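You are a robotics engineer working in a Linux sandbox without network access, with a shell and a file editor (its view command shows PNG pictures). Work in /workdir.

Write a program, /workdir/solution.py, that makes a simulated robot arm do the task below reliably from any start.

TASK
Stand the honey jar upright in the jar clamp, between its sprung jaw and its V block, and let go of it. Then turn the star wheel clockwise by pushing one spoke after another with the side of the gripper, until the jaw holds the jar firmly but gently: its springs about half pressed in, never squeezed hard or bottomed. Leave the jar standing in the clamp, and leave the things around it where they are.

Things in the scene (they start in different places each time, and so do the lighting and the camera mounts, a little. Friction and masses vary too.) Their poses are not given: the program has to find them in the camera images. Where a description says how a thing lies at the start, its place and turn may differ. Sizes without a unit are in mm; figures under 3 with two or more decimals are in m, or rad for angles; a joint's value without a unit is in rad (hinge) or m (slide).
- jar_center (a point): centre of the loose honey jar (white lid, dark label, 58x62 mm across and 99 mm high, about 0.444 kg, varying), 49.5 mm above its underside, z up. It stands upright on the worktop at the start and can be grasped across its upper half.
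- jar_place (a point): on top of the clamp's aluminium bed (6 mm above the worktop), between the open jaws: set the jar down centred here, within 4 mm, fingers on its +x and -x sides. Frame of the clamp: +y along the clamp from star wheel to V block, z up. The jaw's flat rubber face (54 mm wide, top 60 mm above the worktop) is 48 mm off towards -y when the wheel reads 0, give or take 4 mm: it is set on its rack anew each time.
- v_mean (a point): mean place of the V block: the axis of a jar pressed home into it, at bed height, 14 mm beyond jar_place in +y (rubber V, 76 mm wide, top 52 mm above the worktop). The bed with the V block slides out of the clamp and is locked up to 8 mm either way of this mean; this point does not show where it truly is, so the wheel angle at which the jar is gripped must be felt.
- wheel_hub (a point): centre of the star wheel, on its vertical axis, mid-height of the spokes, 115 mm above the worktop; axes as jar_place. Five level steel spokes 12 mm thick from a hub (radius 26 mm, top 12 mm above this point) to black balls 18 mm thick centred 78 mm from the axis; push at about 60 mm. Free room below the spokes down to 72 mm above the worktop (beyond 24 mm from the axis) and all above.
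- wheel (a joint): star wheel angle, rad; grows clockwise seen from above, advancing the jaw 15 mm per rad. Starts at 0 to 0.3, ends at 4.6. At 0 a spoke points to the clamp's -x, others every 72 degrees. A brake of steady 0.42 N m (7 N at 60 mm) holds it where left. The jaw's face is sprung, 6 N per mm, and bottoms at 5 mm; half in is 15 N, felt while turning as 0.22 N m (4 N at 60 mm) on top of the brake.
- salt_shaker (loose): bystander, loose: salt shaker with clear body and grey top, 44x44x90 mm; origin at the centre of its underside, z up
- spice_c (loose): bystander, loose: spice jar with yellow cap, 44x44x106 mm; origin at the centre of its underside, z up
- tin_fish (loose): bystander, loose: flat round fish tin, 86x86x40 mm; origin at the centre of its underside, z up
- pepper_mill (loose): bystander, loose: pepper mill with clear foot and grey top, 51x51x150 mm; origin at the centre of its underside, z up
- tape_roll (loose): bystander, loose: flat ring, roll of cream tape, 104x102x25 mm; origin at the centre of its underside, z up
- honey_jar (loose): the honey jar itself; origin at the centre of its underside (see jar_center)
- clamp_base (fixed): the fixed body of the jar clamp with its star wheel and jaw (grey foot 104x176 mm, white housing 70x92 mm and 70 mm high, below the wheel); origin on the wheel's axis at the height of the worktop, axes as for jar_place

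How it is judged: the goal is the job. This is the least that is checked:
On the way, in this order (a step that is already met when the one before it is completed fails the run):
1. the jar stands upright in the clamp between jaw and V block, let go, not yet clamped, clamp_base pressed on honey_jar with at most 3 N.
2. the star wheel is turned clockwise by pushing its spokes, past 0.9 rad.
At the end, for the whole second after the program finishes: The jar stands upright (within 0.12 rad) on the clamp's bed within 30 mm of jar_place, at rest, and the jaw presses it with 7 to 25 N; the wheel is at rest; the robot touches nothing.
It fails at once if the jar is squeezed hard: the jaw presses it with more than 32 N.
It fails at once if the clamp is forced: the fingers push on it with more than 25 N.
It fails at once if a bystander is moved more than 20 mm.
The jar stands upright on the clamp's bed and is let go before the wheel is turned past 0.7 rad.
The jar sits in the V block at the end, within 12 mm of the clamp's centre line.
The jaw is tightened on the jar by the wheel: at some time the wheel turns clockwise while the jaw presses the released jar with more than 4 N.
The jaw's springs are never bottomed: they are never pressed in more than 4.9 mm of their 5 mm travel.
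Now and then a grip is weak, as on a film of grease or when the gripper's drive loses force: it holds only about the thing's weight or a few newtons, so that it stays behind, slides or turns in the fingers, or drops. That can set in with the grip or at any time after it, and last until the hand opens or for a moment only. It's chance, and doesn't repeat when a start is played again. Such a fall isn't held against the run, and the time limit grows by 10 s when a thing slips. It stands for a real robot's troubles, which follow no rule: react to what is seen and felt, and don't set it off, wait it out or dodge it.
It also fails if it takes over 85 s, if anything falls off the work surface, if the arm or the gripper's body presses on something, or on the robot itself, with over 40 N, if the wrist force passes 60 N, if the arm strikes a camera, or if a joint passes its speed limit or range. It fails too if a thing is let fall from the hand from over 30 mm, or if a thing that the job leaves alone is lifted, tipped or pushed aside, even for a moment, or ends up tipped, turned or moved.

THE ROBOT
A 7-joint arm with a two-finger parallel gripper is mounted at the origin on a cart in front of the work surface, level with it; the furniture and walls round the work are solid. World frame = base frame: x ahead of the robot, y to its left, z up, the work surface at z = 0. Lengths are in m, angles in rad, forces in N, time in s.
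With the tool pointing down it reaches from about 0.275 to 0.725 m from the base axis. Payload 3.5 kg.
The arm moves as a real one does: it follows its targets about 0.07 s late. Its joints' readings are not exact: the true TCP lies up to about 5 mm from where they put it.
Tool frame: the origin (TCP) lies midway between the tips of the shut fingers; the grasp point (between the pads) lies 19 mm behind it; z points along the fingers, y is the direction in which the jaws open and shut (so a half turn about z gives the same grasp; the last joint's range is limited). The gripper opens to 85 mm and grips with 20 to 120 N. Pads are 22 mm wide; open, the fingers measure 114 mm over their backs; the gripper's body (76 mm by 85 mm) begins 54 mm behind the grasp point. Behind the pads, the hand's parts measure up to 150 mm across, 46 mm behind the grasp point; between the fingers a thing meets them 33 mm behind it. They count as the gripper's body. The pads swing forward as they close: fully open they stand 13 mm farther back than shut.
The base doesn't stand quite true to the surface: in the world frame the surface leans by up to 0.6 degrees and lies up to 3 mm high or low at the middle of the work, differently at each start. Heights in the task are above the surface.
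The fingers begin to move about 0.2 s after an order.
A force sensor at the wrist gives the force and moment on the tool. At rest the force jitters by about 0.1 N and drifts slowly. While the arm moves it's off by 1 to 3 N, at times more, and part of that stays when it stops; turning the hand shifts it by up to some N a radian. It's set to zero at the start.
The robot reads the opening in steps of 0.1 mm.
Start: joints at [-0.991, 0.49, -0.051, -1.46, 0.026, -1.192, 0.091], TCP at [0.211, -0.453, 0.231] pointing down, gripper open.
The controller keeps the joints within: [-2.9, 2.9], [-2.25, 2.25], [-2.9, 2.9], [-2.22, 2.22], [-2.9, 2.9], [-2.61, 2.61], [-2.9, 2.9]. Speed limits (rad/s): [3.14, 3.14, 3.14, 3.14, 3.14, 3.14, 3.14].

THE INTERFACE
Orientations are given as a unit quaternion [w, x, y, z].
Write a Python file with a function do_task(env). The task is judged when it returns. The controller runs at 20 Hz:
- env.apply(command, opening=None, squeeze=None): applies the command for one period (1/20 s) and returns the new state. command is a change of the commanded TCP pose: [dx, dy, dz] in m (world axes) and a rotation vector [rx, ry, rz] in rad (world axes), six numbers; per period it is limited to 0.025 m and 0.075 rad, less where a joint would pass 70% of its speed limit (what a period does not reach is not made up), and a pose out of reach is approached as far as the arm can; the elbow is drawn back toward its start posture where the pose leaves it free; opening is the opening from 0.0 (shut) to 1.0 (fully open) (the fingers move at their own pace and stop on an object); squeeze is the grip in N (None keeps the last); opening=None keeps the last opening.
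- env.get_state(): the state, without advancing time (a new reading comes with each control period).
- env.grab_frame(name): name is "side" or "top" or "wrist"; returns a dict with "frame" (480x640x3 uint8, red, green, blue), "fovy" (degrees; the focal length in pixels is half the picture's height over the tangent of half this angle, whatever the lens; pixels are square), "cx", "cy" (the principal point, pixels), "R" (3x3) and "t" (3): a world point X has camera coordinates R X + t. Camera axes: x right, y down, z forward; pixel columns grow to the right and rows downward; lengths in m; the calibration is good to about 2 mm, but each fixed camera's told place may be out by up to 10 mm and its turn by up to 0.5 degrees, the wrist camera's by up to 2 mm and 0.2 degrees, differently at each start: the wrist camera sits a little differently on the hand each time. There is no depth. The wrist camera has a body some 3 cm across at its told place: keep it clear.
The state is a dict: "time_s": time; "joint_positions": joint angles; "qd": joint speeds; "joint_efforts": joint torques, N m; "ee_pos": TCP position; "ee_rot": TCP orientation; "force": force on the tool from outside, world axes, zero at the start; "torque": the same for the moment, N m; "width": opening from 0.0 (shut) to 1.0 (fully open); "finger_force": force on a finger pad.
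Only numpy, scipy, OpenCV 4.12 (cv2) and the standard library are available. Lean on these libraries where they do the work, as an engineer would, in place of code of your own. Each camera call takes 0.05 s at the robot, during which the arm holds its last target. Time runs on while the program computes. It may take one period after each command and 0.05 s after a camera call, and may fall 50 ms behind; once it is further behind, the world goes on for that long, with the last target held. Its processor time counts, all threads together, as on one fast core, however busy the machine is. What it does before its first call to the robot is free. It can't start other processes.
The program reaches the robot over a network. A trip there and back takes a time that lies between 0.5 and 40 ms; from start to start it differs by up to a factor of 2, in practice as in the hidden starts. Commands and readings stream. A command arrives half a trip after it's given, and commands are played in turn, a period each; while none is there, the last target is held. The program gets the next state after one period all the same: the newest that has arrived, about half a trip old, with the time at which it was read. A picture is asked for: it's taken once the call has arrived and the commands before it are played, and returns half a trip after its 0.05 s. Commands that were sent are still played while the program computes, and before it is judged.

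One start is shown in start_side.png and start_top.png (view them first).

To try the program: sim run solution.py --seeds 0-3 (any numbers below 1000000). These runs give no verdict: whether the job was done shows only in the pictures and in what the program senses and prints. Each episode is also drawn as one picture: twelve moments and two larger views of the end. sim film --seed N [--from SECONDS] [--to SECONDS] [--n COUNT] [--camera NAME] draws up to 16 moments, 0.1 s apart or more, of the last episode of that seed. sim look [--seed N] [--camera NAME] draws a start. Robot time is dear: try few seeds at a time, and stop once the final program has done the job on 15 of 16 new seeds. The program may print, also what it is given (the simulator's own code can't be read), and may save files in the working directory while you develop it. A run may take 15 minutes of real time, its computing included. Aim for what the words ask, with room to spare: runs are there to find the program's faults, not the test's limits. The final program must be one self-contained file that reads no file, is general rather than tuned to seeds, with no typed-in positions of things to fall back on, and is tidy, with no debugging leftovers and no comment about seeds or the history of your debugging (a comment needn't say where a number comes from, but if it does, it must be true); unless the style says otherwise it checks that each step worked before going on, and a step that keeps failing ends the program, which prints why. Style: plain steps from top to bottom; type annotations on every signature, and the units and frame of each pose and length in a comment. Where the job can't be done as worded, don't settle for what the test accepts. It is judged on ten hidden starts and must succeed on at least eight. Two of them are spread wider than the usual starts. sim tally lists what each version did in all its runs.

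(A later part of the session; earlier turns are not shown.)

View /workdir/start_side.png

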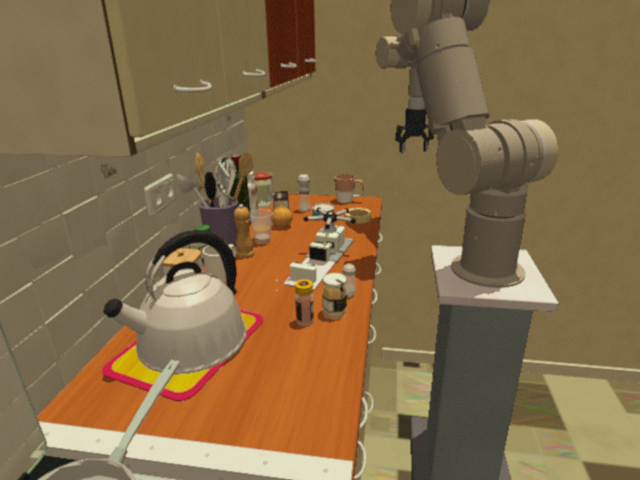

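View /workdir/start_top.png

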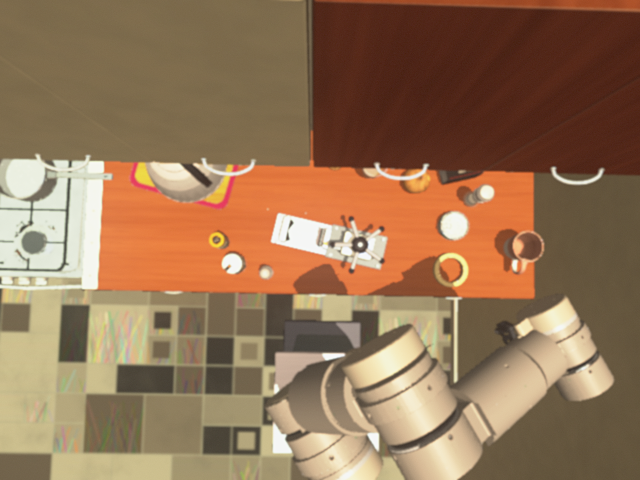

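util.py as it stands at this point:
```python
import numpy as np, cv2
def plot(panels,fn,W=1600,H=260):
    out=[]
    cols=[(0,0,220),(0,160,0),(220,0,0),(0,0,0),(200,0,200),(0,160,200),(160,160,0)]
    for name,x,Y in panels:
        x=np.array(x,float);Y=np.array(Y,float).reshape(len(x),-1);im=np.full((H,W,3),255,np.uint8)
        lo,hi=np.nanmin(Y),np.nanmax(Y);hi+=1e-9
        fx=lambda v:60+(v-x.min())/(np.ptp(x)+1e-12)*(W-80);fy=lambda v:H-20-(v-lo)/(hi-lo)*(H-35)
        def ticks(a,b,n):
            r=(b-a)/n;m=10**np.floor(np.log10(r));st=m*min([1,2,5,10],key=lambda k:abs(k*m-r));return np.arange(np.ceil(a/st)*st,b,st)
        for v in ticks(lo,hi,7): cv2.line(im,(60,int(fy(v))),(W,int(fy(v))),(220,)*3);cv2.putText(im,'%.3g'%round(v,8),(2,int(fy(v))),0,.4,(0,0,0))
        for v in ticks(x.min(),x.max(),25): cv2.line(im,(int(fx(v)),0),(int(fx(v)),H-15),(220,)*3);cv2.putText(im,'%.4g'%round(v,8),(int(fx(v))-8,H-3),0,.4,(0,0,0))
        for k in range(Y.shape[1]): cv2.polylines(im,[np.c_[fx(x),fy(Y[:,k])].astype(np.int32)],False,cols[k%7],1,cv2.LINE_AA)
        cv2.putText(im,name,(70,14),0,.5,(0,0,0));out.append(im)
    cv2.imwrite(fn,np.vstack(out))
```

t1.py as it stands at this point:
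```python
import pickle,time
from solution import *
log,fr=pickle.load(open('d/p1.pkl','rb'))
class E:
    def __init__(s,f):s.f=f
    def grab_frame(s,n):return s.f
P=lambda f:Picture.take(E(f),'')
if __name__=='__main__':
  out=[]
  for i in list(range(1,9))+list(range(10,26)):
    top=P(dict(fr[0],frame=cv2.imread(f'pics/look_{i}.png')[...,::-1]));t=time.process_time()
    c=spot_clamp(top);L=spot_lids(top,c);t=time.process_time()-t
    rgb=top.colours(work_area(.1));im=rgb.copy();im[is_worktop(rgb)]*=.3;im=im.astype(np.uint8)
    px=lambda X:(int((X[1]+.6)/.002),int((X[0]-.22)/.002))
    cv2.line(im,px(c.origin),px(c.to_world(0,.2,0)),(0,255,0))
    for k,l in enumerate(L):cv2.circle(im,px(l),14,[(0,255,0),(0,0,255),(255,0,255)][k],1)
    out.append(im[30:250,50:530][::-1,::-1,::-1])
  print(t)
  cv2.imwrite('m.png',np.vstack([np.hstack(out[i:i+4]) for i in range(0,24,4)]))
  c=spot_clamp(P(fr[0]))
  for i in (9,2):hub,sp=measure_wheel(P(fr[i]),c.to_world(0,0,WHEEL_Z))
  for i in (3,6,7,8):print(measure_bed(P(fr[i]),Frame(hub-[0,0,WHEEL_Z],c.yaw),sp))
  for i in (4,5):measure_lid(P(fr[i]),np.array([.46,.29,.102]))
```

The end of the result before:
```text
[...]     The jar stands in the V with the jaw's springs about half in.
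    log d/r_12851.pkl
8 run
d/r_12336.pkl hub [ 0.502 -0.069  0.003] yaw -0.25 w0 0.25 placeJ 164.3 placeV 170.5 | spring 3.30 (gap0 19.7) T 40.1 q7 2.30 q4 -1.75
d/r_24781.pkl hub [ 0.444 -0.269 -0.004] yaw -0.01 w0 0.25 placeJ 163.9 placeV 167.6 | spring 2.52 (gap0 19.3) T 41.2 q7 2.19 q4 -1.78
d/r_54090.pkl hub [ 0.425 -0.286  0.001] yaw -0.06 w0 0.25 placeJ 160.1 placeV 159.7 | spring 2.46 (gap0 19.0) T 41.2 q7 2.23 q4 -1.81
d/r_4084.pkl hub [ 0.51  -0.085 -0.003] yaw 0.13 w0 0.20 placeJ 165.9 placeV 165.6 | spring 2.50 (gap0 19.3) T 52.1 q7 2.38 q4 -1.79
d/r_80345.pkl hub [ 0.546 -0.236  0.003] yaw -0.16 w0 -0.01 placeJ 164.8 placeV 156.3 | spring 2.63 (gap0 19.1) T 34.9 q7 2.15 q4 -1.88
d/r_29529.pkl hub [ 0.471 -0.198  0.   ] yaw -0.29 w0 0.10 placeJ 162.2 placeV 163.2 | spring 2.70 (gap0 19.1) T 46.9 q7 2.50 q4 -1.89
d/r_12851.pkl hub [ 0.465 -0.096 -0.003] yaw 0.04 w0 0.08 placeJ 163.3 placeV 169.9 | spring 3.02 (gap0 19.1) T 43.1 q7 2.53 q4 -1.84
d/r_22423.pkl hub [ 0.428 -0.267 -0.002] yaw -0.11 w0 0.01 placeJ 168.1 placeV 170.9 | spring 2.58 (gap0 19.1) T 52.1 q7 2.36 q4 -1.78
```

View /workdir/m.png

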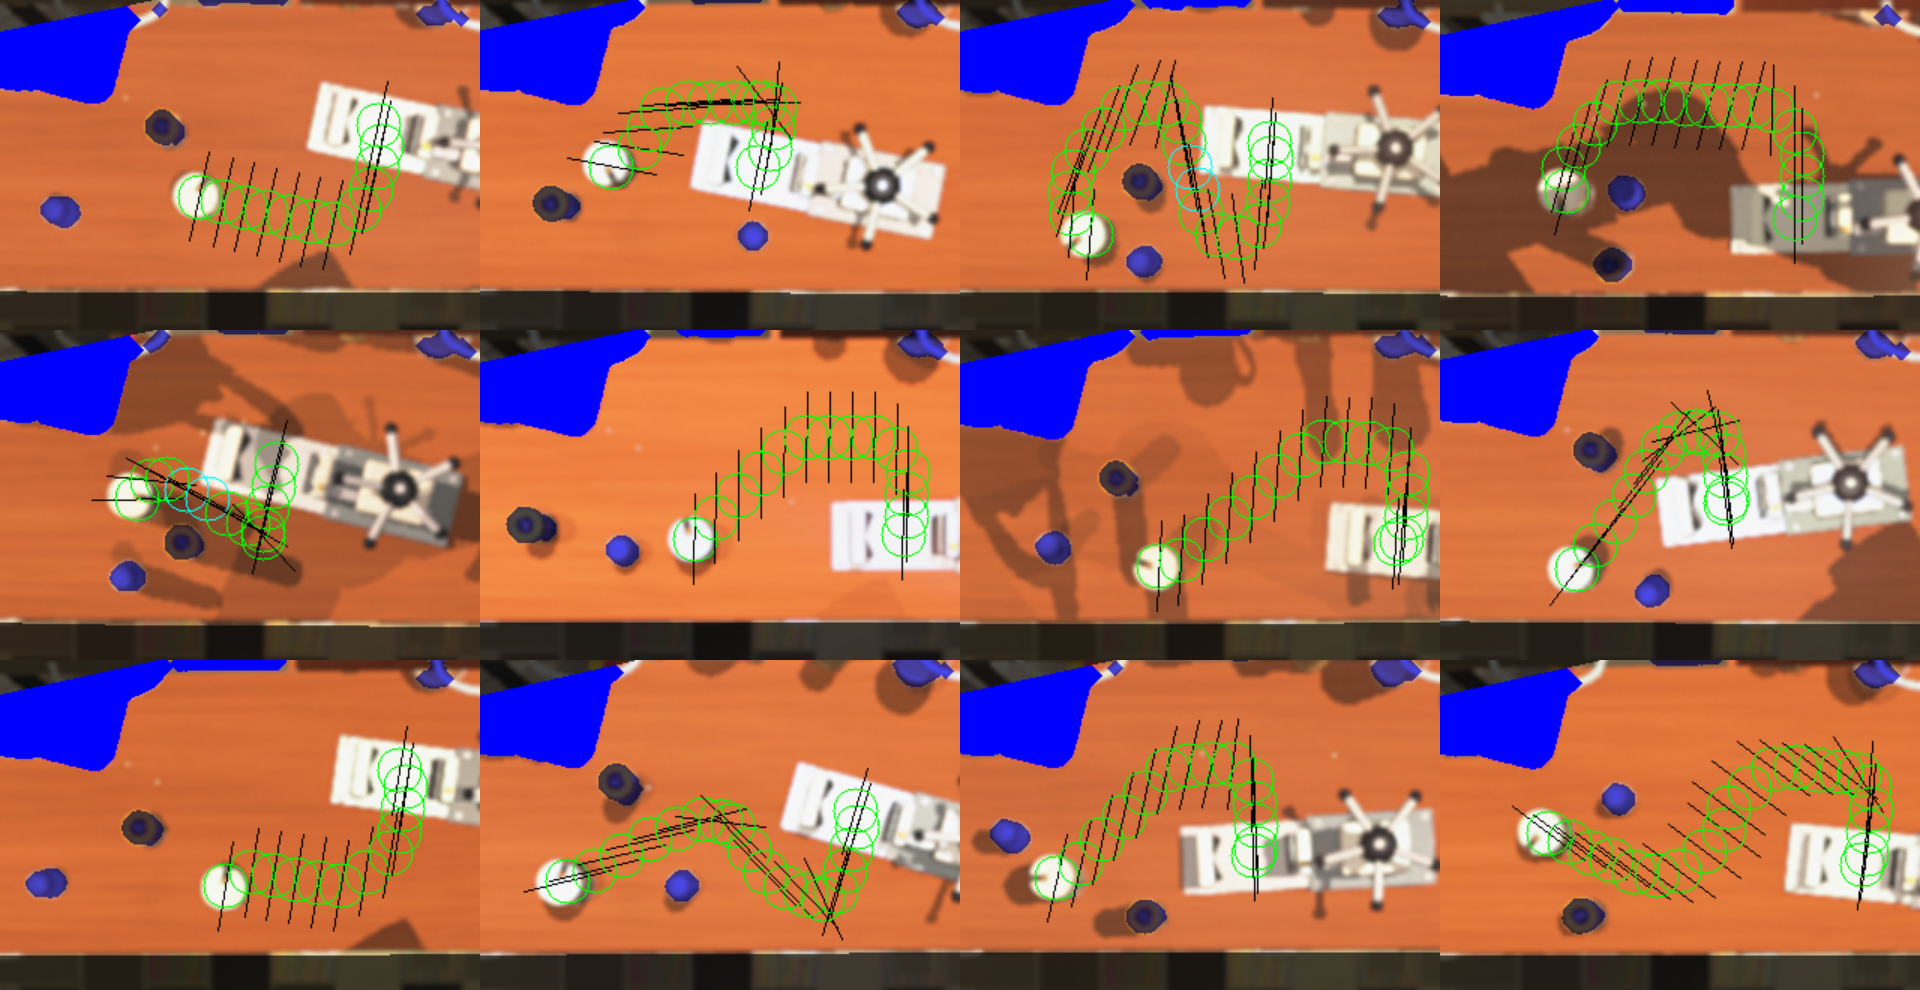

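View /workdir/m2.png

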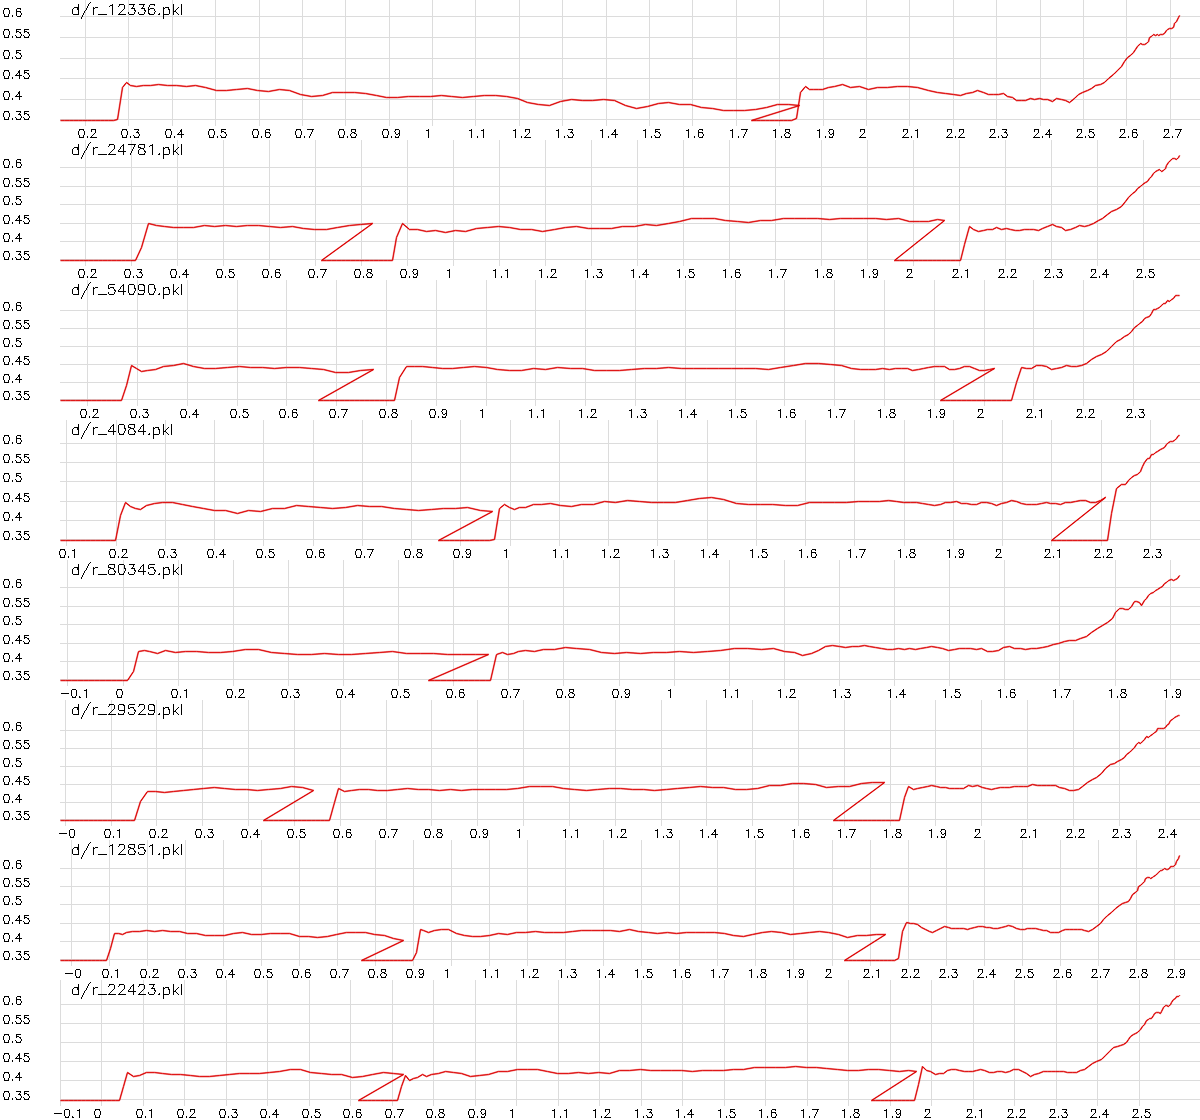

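```bash
cd /workdir; python3 - <<'E'
import pickle
from util import *
P=[]
for n in (22423,80345):
    L,fr,c=pickle.load(open(f'd/r_{n}.pkl','rb'));g=lambda k:np.array([l[k] for l in L]);t=g('time_s')
    P+=[('F',t,g('force')),('T',t,np.clip(g('torque'),-.7,.7)),('ff,width,z',t,np.c_[g('finger_force'),g('width')*85,g('ee_pos')[:,2]*500])]
plot(P,'m.png',H=210)
E
cat > t4.py <<'E'
from t1 import *
import glob,os
I=[]
for fn in sorted(glob.glob('d/r_*.pkl'),key=os.path.getmtime):
    log,fr,c=pickle.load(open(fn,'rb'));F=Frame(c[0],c[1]);p=P(fr[2])
    e=[np.median(F.to_local(find_edges(p,brightness,F.to_world(s*.027,c[3]-np.linspace(.001,.003,5),.06),F.turn([s,0,0]),.007))[:,0]) for s in(-1,1)]
    v=[np.median(F.to_local(find_edges(p,brightness,F.to_world(s*.003,c[4]-np.linspace(.001,.003,5),.052),F.turn([-s,0,0]),.007))[:,0]) for s in(-1,1)]
    print(fn,np.round([np.mean(e)*1e3,(e[1]-e[0])*1e3,np.mean(v)*1e3,(v[1]-v[0])*1e3],1),F.to_local(p.eye()).round(3))
    im=p.colours(F.to_world(np.arange(-.06,.06,.0005),np.arange(.09,.25,.0005)[:,None],.055)).astype(np.uint8);im[::3,120]=[0,255,0];I.append(im[...,::-1])
I=I[-14:];cv2.imwrite('m2.png',np.vstack([np.hstack(I[:7]),np.hstack(I[7:])]))
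E
python3 t4.py
```

View /workdir/m.png

View /workdir/m2.png

```text
d/r_89198.pkl [ 0.1 52.3 -0.2  5.7] [-0.005  0.099  0.289]
d/r_45544.pkl [ 1.3 52.7  2.1  5.4] [-0.009  0.099  0.29 ]
d/r_61116.pkl [-0.6 52.5 -1.2  5.7] [-0.014  0.098  0.286]
d/r_7131.pkl [ 1.3 52.4  2.2  5.1] [-0.001  0.101  0.288]
d/r_91289.pkl [ 0.1 52.7  0.1  5.6] [-0.009  0.1    0.288]
d/r_65887.pkl [-0.7 53.2 -1.8  6.2] [-0.01   0.098  0.289]
d/r_12336.pkl [-0.8 52.3 -1.7  5.8] [-0.012  0.098  0.289]
d/r_24781.pkl [-1.  52.9 -1.8  5.4] [-0.005  0.099  0.289]
d/r_54090.pkl [ 2.2 52.3  4.1  5.7] [-0.004  0.1    0.29 ]
d/r_4084.pkl [ 0.2 52.7  0.8  5.9] [-0.01   0.099  0.289]
d/r_80345.pkl [-1.9 52.2 -3.9  5.6] [-0.026  0.097  0.287]
d/r_29529.pkl [-0.3 52.8 -0.6  5.5] [-0.004  0.099  0.289]
d/r_12851.pkl [-0.9 52.5 -1.7  6.2] [-0.009  0.1    0.289]
d/r_22423.pkl [-0.  52.9 -0.3  5.8] [-0.009  0.099  0.291]
```

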